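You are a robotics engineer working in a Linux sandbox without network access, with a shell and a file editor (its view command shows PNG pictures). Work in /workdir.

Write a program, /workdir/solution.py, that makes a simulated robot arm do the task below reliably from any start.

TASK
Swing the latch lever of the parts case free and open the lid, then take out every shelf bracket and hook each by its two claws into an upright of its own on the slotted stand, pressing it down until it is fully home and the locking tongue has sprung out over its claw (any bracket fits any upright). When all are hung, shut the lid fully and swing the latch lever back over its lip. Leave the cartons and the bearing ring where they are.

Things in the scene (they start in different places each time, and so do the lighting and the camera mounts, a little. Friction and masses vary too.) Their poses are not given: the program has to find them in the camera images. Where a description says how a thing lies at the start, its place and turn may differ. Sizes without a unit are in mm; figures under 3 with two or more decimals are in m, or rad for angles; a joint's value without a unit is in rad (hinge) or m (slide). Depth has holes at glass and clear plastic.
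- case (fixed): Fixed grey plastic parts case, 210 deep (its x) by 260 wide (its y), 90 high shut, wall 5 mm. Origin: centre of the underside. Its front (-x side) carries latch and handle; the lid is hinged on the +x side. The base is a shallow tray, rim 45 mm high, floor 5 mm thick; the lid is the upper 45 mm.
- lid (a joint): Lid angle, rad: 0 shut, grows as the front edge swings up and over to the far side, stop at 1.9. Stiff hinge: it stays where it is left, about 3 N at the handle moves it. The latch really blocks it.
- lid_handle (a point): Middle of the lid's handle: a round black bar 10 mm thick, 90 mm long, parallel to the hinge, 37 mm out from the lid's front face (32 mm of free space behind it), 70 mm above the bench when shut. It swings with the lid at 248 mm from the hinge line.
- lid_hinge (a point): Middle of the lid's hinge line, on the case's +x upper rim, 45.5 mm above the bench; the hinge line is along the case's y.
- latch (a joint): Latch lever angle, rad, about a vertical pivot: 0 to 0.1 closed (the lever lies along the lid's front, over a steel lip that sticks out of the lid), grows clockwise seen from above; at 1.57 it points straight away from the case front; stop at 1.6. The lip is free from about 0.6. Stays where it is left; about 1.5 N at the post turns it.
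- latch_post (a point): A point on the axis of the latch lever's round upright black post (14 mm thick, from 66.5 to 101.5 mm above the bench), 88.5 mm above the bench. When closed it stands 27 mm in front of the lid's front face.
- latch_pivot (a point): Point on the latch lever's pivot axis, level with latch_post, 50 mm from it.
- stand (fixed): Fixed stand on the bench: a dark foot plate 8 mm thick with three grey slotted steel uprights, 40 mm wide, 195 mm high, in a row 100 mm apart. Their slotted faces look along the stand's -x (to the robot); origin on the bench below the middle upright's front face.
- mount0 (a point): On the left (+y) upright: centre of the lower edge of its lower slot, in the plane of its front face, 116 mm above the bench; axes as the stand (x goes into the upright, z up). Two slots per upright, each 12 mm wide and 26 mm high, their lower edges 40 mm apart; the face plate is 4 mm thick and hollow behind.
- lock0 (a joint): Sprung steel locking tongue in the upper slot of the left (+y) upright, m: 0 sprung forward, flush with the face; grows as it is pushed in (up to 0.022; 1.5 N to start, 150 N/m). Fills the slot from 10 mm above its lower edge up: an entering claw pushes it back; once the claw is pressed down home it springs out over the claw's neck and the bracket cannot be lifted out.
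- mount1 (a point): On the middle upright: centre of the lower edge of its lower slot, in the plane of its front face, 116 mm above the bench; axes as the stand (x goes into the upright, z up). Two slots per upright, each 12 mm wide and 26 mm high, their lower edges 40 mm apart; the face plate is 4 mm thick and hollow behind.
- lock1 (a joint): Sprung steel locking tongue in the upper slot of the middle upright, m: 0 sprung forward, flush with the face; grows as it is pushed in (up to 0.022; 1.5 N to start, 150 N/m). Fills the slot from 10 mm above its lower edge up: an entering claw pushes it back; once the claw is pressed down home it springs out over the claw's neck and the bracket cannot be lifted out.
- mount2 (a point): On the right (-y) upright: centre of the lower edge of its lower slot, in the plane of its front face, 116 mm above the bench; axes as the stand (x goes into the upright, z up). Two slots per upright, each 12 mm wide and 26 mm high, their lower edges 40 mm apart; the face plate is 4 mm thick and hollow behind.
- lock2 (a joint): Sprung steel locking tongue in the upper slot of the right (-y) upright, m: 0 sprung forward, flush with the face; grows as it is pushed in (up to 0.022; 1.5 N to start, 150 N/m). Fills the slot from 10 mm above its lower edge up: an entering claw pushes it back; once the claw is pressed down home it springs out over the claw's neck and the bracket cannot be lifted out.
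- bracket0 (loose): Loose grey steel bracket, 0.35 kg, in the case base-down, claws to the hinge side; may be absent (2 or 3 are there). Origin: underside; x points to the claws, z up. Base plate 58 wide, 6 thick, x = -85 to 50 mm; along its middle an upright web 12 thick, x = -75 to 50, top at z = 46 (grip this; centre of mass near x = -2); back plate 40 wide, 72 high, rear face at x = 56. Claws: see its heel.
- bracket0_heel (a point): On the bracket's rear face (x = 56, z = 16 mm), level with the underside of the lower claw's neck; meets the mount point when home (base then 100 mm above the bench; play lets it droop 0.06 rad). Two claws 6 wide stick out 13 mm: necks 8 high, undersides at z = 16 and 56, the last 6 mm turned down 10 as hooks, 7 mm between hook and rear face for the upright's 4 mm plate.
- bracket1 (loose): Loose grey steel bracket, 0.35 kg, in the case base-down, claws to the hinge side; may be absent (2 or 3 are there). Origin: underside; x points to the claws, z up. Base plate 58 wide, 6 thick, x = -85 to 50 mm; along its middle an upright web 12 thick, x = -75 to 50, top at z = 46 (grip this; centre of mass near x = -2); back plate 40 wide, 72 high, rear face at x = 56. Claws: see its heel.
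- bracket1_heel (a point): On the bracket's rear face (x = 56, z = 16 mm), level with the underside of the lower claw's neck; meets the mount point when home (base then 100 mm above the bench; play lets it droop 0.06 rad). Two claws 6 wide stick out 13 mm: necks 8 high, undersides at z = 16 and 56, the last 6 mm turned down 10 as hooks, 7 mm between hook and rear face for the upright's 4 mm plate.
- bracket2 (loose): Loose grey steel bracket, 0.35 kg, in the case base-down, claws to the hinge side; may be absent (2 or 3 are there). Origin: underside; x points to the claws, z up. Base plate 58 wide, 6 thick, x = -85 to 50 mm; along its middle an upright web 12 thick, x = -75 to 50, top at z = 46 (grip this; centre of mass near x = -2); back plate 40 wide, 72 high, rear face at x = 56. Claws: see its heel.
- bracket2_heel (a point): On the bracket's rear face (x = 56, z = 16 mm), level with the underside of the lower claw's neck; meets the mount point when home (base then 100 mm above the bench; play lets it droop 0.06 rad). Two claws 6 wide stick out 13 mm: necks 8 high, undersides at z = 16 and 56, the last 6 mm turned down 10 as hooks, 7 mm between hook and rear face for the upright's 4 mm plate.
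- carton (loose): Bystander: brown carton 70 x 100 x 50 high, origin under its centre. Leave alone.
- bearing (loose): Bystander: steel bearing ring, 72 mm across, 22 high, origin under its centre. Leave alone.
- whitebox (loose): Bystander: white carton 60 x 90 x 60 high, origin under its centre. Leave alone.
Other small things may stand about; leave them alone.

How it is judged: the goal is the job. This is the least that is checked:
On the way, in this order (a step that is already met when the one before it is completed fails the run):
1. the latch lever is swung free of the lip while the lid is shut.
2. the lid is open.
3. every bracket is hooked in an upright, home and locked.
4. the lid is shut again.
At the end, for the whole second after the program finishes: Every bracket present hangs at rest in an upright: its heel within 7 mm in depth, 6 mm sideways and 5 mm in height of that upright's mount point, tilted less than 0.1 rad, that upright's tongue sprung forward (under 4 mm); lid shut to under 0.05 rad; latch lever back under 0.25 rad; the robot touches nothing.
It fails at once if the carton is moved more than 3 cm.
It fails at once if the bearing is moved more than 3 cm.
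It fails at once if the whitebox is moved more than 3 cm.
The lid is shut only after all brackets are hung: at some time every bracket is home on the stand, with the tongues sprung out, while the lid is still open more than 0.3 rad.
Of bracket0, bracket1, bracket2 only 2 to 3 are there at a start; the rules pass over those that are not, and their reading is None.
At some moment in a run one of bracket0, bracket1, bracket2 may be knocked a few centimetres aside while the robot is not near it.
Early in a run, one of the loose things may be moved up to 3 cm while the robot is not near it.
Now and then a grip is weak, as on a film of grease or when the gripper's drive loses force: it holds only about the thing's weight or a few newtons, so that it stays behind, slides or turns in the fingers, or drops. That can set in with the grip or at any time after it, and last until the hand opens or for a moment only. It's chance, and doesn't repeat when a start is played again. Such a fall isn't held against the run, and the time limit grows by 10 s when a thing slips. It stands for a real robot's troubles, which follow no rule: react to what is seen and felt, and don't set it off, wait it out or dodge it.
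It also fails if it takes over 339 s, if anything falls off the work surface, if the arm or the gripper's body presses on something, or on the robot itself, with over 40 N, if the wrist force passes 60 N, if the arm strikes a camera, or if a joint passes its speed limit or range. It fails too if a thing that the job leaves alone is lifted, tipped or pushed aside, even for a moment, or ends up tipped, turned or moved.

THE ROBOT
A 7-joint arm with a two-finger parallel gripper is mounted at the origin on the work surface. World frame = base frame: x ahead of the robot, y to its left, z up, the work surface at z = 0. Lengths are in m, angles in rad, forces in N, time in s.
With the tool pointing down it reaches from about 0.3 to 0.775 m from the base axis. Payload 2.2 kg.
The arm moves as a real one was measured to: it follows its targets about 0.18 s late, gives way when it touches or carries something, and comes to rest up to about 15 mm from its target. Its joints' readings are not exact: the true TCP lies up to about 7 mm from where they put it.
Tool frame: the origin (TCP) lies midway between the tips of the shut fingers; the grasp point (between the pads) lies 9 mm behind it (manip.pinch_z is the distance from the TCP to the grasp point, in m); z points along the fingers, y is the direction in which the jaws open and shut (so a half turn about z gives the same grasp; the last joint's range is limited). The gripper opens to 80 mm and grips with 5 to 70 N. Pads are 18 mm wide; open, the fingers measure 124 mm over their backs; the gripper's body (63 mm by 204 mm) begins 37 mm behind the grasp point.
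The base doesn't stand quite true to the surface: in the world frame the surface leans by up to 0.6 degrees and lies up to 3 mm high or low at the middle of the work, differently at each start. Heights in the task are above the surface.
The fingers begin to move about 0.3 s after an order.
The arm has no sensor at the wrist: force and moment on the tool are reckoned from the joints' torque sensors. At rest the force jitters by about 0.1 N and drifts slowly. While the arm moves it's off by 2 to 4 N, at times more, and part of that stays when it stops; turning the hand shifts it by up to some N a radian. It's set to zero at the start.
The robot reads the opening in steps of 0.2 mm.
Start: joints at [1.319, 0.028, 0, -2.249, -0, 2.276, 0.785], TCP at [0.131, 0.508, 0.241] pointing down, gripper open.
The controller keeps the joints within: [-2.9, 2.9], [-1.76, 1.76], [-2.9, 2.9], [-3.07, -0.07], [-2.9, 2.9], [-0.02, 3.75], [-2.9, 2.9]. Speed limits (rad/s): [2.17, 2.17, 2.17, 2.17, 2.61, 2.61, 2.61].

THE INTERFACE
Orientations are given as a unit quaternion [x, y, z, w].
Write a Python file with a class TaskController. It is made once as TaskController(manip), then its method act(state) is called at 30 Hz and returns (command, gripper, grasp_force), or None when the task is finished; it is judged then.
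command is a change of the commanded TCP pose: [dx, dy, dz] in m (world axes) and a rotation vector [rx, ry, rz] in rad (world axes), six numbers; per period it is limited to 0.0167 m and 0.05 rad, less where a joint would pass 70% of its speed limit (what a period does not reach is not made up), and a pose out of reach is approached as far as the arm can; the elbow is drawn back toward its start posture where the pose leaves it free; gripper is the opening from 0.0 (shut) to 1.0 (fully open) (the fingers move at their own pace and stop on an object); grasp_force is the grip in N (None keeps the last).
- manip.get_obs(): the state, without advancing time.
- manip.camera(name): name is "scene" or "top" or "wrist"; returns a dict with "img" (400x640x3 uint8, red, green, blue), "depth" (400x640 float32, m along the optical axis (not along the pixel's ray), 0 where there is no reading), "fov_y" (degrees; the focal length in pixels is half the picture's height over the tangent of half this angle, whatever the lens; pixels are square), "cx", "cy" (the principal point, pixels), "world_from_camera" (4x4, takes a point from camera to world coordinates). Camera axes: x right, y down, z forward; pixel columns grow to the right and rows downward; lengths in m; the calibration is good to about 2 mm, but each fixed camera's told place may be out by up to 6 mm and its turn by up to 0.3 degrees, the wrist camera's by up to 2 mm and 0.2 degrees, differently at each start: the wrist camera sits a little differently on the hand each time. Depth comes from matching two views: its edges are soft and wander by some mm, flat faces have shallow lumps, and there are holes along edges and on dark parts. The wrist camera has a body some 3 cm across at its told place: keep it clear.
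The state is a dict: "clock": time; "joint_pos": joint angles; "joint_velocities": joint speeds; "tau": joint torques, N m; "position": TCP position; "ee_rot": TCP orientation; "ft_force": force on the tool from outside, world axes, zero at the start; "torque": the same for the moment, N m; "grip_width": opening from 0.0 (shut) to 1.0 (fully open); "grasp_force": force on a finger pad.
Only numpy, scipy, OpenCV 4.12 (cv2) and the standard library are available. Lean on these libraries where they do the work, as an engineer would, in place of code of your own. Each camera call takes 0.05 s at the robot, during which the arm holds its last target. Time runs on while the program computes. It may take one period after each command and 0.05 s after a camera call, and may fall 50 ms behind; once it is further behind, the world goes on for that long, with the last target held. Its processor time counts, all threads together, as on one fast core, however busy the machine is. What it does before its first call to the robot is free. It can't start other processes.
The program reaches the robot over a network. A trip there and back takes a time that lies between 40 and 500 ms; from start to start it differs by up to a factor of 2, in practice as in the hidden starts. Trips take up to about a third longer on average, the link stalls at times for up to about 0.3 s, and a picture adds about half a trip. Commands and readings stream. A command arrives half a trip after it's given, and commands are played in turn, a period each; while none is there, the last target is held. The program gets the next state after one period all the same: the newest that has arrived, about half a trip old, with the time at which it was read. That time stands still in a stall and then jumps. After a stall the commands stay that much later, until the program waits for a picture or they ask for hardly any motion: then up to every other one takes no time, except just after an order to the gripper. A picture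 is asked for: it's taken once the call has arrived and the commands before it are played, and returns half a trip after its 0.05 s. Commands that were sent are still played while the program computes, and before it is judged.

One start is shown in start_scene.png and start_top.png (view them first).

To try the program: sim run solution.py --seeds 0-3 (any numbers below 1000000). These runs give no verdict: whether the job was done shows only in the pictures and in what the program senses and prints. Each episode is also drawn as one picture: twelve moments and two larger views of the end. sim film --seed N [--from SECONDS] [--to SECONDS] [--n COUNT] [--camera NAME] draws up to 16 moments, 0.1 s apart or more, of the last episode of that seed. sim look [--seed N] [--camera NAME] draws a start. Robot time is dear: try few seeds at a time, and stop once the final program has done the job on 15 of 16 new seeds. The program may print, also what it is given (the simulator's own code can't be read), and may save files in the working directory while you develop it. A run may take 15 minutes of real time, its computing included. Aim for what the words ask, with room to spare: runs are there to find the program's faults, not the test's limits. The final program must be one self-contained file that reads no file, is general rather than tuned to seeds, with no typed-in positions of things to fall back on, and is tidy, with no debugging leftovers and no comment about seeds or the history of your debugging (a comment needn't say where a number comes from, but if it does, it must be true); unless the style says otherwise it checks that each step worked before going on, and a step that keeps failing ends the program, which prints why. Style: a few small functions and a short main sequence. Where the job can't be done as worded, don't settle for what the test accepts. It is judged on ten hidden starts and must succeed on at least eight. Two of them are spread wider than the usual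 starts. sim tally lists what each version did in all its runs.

View /workdir/start_scene.png

View /workdir/start_top.png

```bash
cd /workdir; ls -la; sim --help; sim run --help; sim film --help; sim look --help; nproc; python3 -V; python3 -c "import matplotlib; print('mpl')"
```

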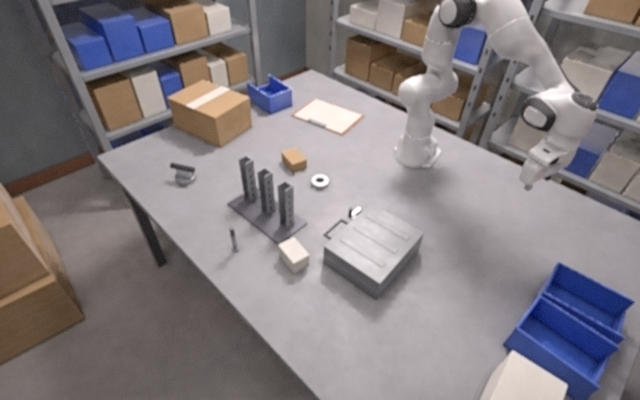

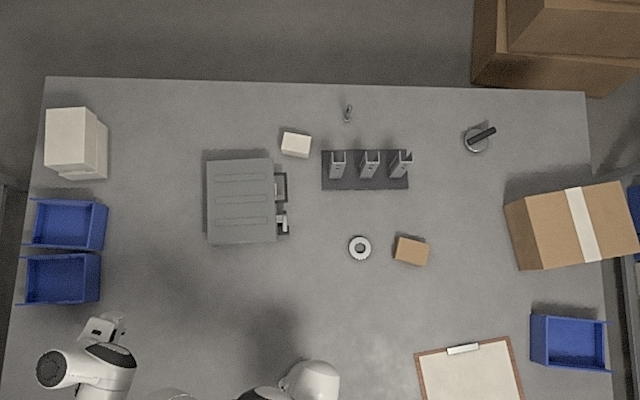

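```text
total 700
drwxr-xr-x  3 agent agent   4096 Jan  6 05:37 .
drwxr-xr-x 23 root  root    4096 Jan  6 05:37 ..
drwxr-xr-x  2 agent agent   4096 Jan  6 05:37 pics
-rw-r--r--  1 agent agent 336325 Jan  1  1970 start_scene.png
-rw-r--r--  1 agent agent 364069 Jan  1  1970 start_top.png
usage: sim [-h] {run,look,film,tally} ...

positional arguments:
  {run,look,film,tally}

options:
  -h, --help            show this help message and exit
usage: sim run [-h] [--seeds SEEDS] [--film] program

positional arguments:
  program

options:
  -h, --help     show this help message and exit
  --seeds SEEDS
  --film
usage: sim film [-h] [--seed SEED] [--from START] [--to STOP] [--n N]
                [--camera CAMERA]

options:
  -h, --help       show this help message and exit
  --seed SEED
  --from START
  --to STOP
  --n N
  --camera CAMERA
usage: sim look [-h] [--seed SEED] [--camera CAMERA]

options:
  -h, --help       show this help message and exit
  --seed SEED
  --camera CAMERA
4
Python 3.13.15
Traceback (most recent call last):
  File "<string>", line 1, in <module>
    import matplotlib; print('mpl')
    ^^^^^^^^^^^^^^^^^
ModuleNotFoundError: No module named 'matplotlib'
```

```bash
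cd /workdir; mkdir -p dev data; cat > dev/grab.py <<'E'
import numpy as np, pickle, time, os
class TaskController:
    def __init__(s, m):
        s.m=m; s.n=0
    def act(s, st):
        s.n+=1
        if s.n==3:
            d={'st':st}
            for c in ('top','scene','wrist'):
                t=s.m.get_obs()['clock']
                d[c]=s.m.camera(c)
                print(c, s.m.get_obs()['clock']-t)
            d['top2']=s.m.camera('top')
            k=len(os.listdir('/workdir/data'))
            pickle.dump(d,open('/workdir/data/s%d.pkl'%time.time_ns(),'wb'))
            print(st, s.m.pinch_z, [a for a in dir(s.m) if not a.startswith('_')])
            for c in ('top','scene','wrist'):
                print(c,{k:v for k,v in d[c].items() if k not in('img','depth')})
        if s.n>5: return None
        return np.zeros(6),1.0,None
E
time sim run dev/grab.py --seeds 0-0; ls data pics
```

```text
seed 0: ran (3.0 s)
  peaks (forces smoothed over 0.04 s; joint_speed as a share of its limit): {'wrist_N': 0.04, 'joint_speed': 0.0}
  printed:
    top 0.325
    scene 0.37499999999999994
    wrist 0.32499999999999996
    {'clock': 0.0, 'joint_pos': array([ 1.31889505e+00,  2.66419845e-02,  9.37049593e-05, -2.24794273e+00,
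           -1.30375526e-07,  2.27616348e+00,  7.85409414e-01]), 'joint_velocities': array([-1.83176930e-03, -2.71695657e-04, -1.48816327e-03,  5.63711148e-05,
            9.49364225e-04,  2.31824014e-03,  1.97570502e-04]), 'tau': array([-6.47252999e-02, -2.90209609e+01, -6.23897869e-03,  2.06369180e+01,
            4.73371599e-01,  2.20299981e+00,  2.20518829e-01]), 'position': array([0.13090115, 0.50881273, 0.24203658]), 'ee_rot': array([ 7.90305675e-01,  6.12712263e-01,  6.23113274e-04, -4.84619239e-04]), 'ft_force': array([0., 0., 0.]), 'torque': array([-0.00156379, -0.00101152, -0.00235219]), 'grasp_force': 0.0, 'grip_width': 1.0002484472049689} 0.0088 ['MotionError', 'camera', 'get_obs', 'pinch_z']
    top {'fov_y': 48.88430405670881, 'cx': 313.9740635930246, 'cy': 200.95590031393417, 'world_from_camera': array([[-0.00729031, -0.98159931,  0.19081312,  0.31688179],
           [-0.99996355,  0.00800431,  0.00297135, -0.01980629],
           [-0.004444  , -0.1907845 , -0.98162188,  1.4499202 ],
           [ 0.        ,  0.        ,  0.        ,  1.        ]])}
    scene {'fov_y': 56.10661941440649, 'cx': 316.50947623435457, 'cy': 196.98986971852548, 'world_from_camera': array([[-0.68367426,  0.49905065, -0.53248282,  1.24783579],
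           [ 0.72968175,  0.47985892, -0.48713444,  0.63120917],
           [ 0.01241187, -0.72158427, -0.69221535,  1.00843421],
           [ 0.        ,  0.        ,  0.        ,  1.        ]])}
    wrist {'fov_y': 56.79452496648524, 'cx': 313.8573235442789, 'cy': 203.82268678341225, 'world_from_camera': array([[ 9.68783222e-01, -2.28940799e-01, -9.51061470e-02,
             1.59878748e-01],
           [-2.47908554e-01, -8.95654707e-01, -3.69247878e-01,
             5.88617919e-01],
           [-6.46363856e-04,  3.81298776e-01, -9.24451635e-01,
             3.33886925e-01],
           [ 0.00000000e+00,  0.00000000e+00,  0.00000000e+00,
             1.00000000e+00]])}
seed 0 drawn, picture: /workdir/pics/film_1_0.png
1 run
data:
s1799213948216002635.pkl

pics:
film_1_0.png

real	0m4.940s
user	0m0.018s
sys	0m0.007s
```

```bash
cd /workdir; sed -i '/print(st/,+2d' dev/grab.py; sim run dev/grab.py --seeds 1-15 | grep -E "top|seed" | head -60; cd data; i=0; for f in $(ls s*.pkl | sort); do mv $f start$i.pkl; i=$((i+1)); done; cd ..; python3 -c "
import pickle,cv2,numpy as np
ims=[pickle.load(open('data/start%d.pkl'%i,'rb'))['top']['img'][40:340,100:520,::-1] for i in range(16)]
cv2.imwrite('pics/tops.png',np.vstack([np.hstack(ims[i:i+4]) for i in range(0,16,4)]))"
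```

View /workdir/pics/tops.png

View /workdir/pics/film_1_0.png

```text
seed 1: ran (2.82 s)
    top 0.3
seed 2: ran (2.83 s)
    top 0.3
seed 3: ran (3.35 s)
    top 0.3667
seed 4: ran (3.45 s)
    top 0.3833
seed 5: ran (3.18 s)
    top 0.35
seed 6: ran (3.02 s)
    top 0.3
seed 7: ran (2.65 s)
    top 0.275
seed 8: ran (3.1 s)
    top 0.35
seed 9: ran (2.81 s)
    top 0.2833
seed 10: ran (2.81 s)
    top 0.2833
seed 11: ran (2.77 s)
    top 0.2917
seed 12: ran (2.78 s)
    top 0.2833
seed 13: ran (3.08 s)
    top 0.3333
seed 14: ran (3.18 s)
    top 0.3667
seed 15: ran (3.41 s)
    top 0.4
seed 1 drawn, picture: /workdir/pics/film_16_1.png
seed 2 drawn, picture: /workdir/pics/film_16_2.png
seed 3 drawn, picture: /workdir/pics/film_16_3.png
seed 4 drawn, picture: /workdir/pics/film_16_4.png
seed 5 drawn, picture: /workdir/pics/film_16_5.png
seed 6 drawn, picture: /workdir/pics/film_16_6.png
seed 7 drawn, picture: /workdir/pics/film_16_7.png
seed 8 drawn, picture: /workdir/pics/film_16_8.png
seed 9 drawn, picture: /workdir/pics/film_16_9.png
seed 10 drawn, picture: /workdir/pics/film_16_10.png
seed 11 drawn, picture: /workdir/pics/film_16_11.png
seed 12 drawn, picture: /workdir/pics/film_16_12.png
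seed 13 drawn, picture: /workdir/pics/film_16_13.png
seed 14 drawn, picture: /workdir/pics/film_16_14.png
seed 15 drawn, picture: /workdir/pics/film_16_15.png
```

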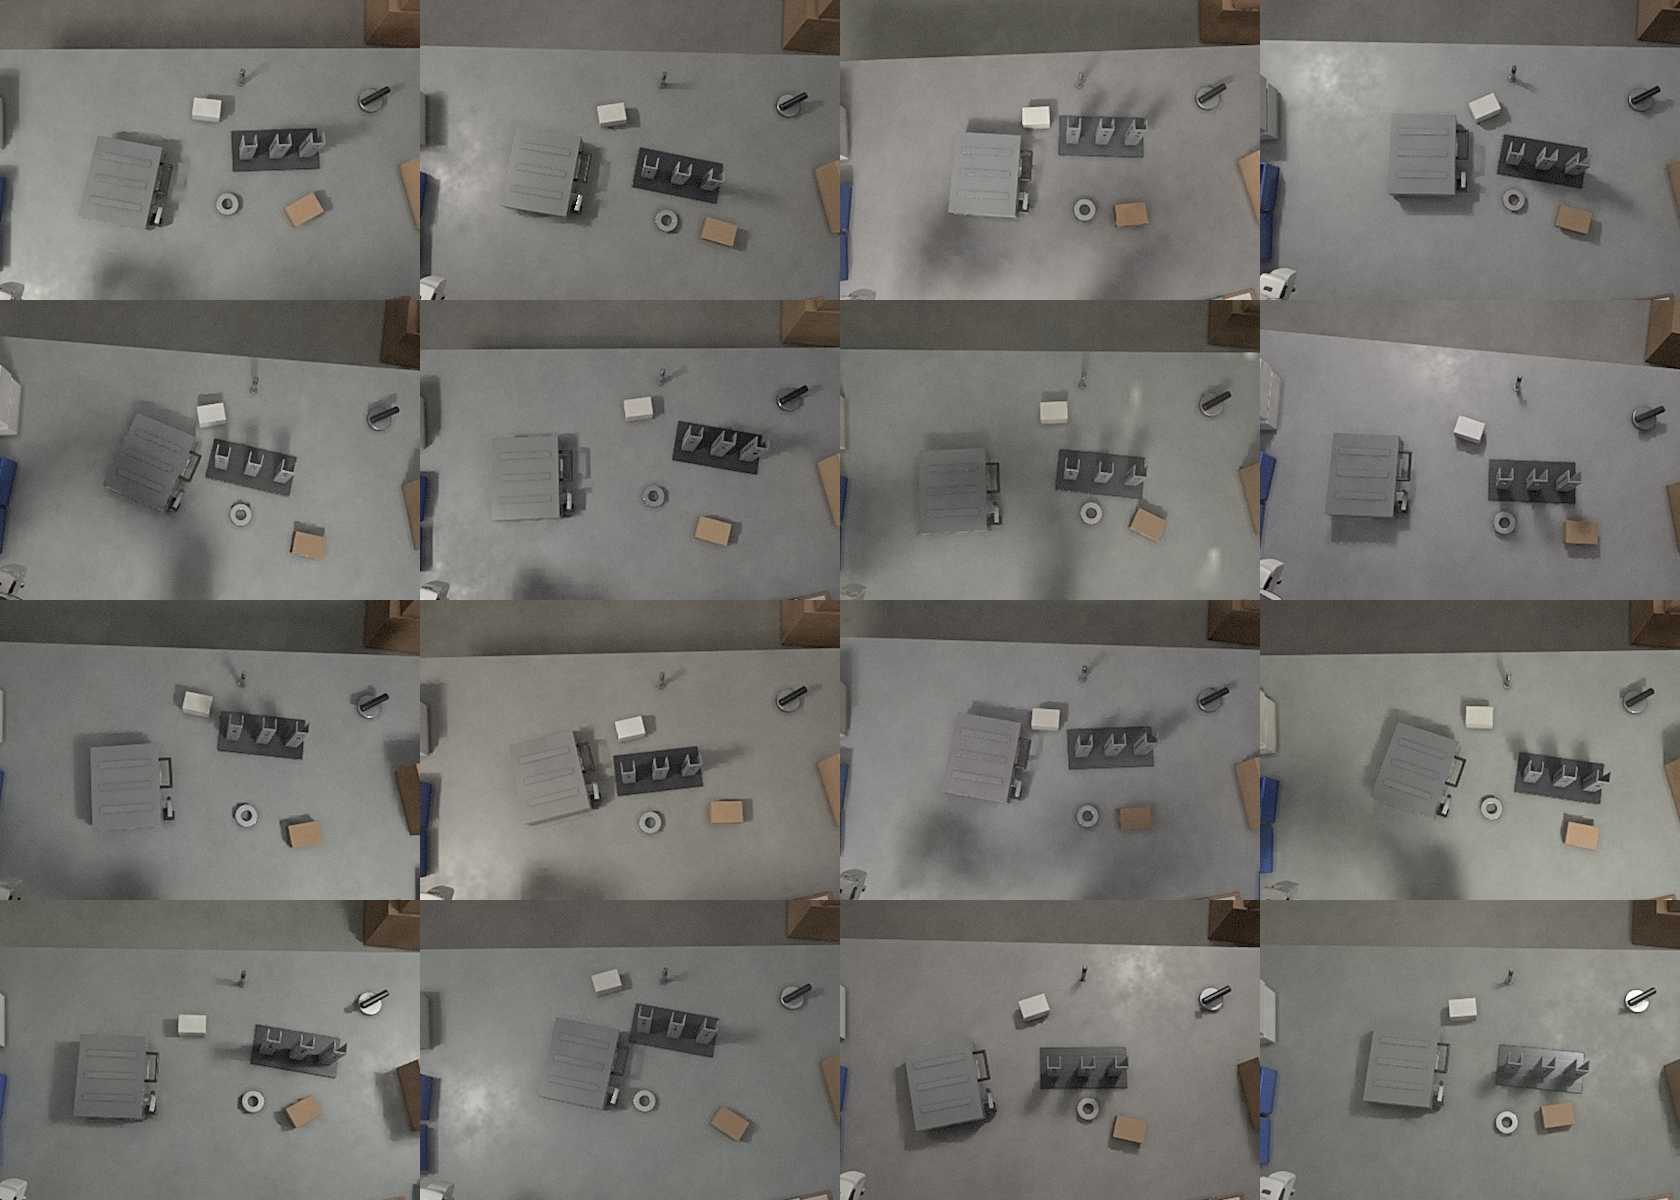

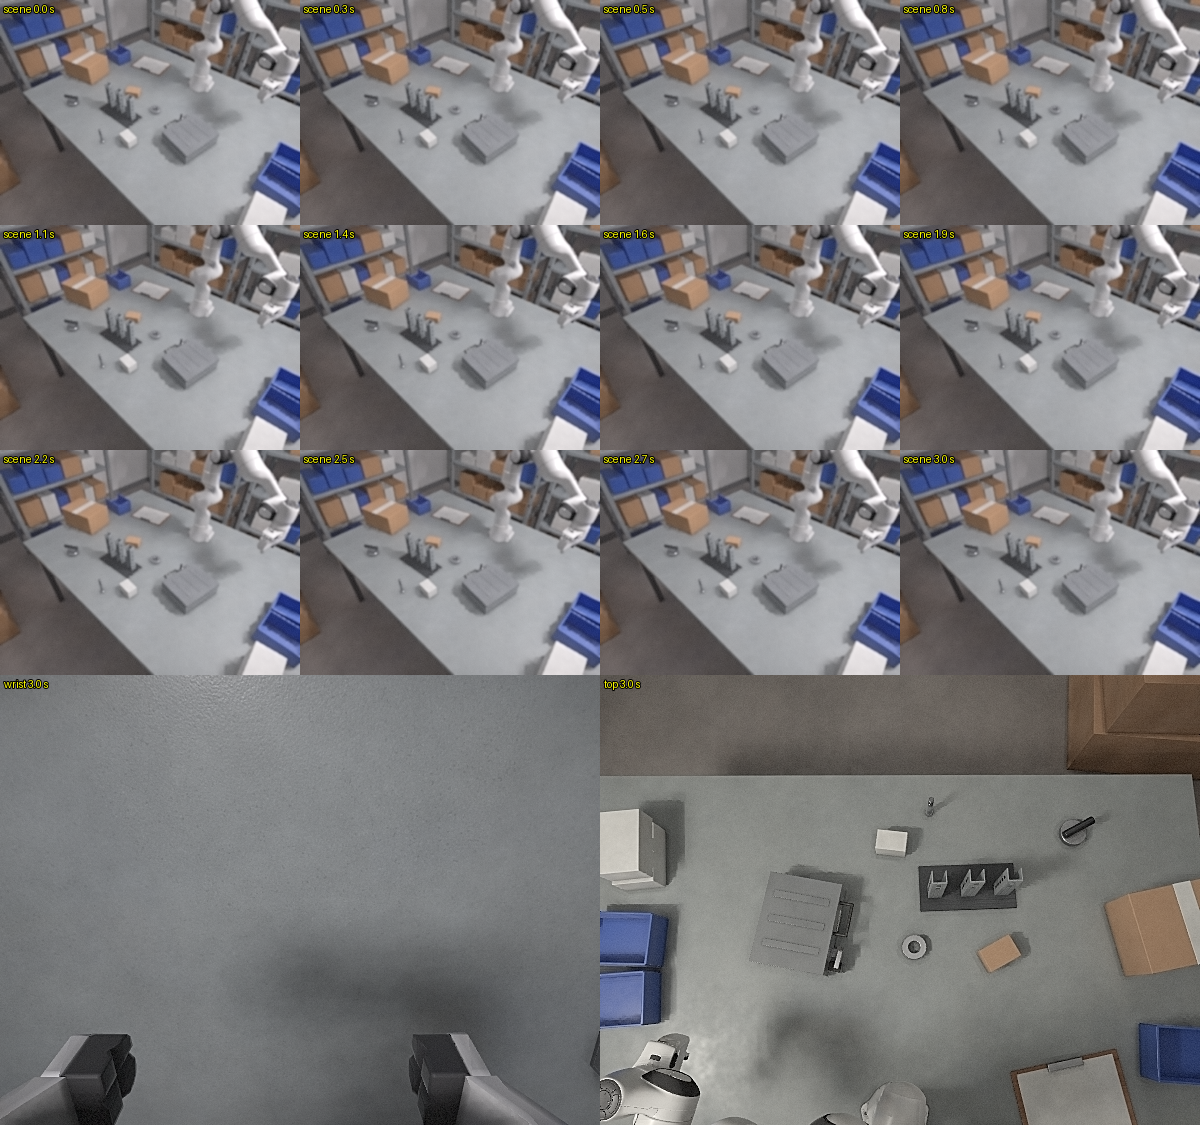

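```bash
cd /workdir; cat > dev/u.py <<'E'
import pickle,cv2,numpy as np
from scipy.spatial.transform import Rotation as Rot
np.set_printoptions(precision=4,suppress=True,linewidth=160)
def load(f): return pickle.load(open('/workdir/data/%s.pkl'%f,'rb'))
def cloud(c):
    d=c['depth'];h,w=d.shape;f=h/2/np.tan(np.radians(c['fov_y'])/2)
    v,u=np.mgrid[:h,:w]
    P=np.stack([(u-c['cx'])/f*d,(v-c['cy'])/f*d,d],-1)
    T=c['world_from_camera'];P=P@T[:3,:3].T+T[:3,3];P[d<=0]=np.nan
    return P
def col(a,lo,hi):
    im=cv2.applyColorMap(np.uint8(np.clip((np.nan_to_num(a)-lo)/(hi-lo),0,1)*255),cv2.COLORMAP_TURBO);im[np.isnan(a)]=0;return im
def up(im,k): return cv2.resize(im,None,fx=k,fy=k,interpolation=cv2.INTER_NEAREST)
E
cd dev; python3 -c "
from u import *
ims=[]
for i in (0,4,9,13):
    d=load('start%d'%i);P=cloud(d['top'])
    ims.append(np.hstack([up(col(P[110:290,170:450,2],-.02,.2),3),cv2.resize(d['top']['img'][110:290,170:450,::-1],None,fx=3,fy=3,interpolation=cv2.INTER_CUBIC)]))
cv2.imwrite('../pics/a.png',np.vstack(ims[:4]))
for i in range(6):
    d=load('start%d'%i);st=d['st'];T=np.eye(4);T[:3,:3]=Rot.from_quat(st['ee_rot']).as_matrix();T[:3,3]=st['position']
    X=np.linalg.inv(T)@d['wrist']['world_from_camera'];print(X[:3],d['wrist']['fov_y'])
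print(T)
"
```

View /workdir/pics/a.png

```text
[[ 0.0013 -0.9238 -0.3828  0.0847]
 [ 1.      0.0014 -0.0001  0.0082]
 [ 0.0006 -0.3828  0.9238 -0.0917]] 56.79452496648524
[[ 0.0013 -0.9238 -0.3828  0.0846]
 [ 1.      0.0014 -0.0001  0.0082]
 [ 0.0006 -0.3828  0.9238 -0.0917]] 56.79452496648524
[[ 0.0013 -0.9238 -0.3828  0.0847]
 [ 1.      0.0014 -0.0001  0.0082]
 [ 0.0006 -0.3828  0.9238 -0.0917]] 56.79452496648524
[[ 0.0013 -0.9238 -0.3828  0.0847]
 [ 1.      0.0014 -0.0001  0.0082]
 [ 0.0006 -0.3828  0.9238 -0.0917]] 56.79452496648524
[[ 0.0013 -0.9238 -0.3828  0.0847]
 [ 1.      0.0014 -0.0001  0.0082]
 [ 0.0006 -0.3828  0.9238 -0.0917]] 56.79452496648524
[[ 0.0013 -0.9238 -0.3828  0.0847]
 [ 1.      0.0014 -0.0001  0.0082]
 [ 0.0006 -0.3828  0.9239 -0.0917]] 56.79452496648524
[[ 0.2491  0.9685  0.0004  0.1309]
 [ 0.9685 -0.2491  0.0015  0.5088]
 [ 0.0016 -0.     -1.      0.242 ]
 [ 0.      0.      0.      1.    ]]
```

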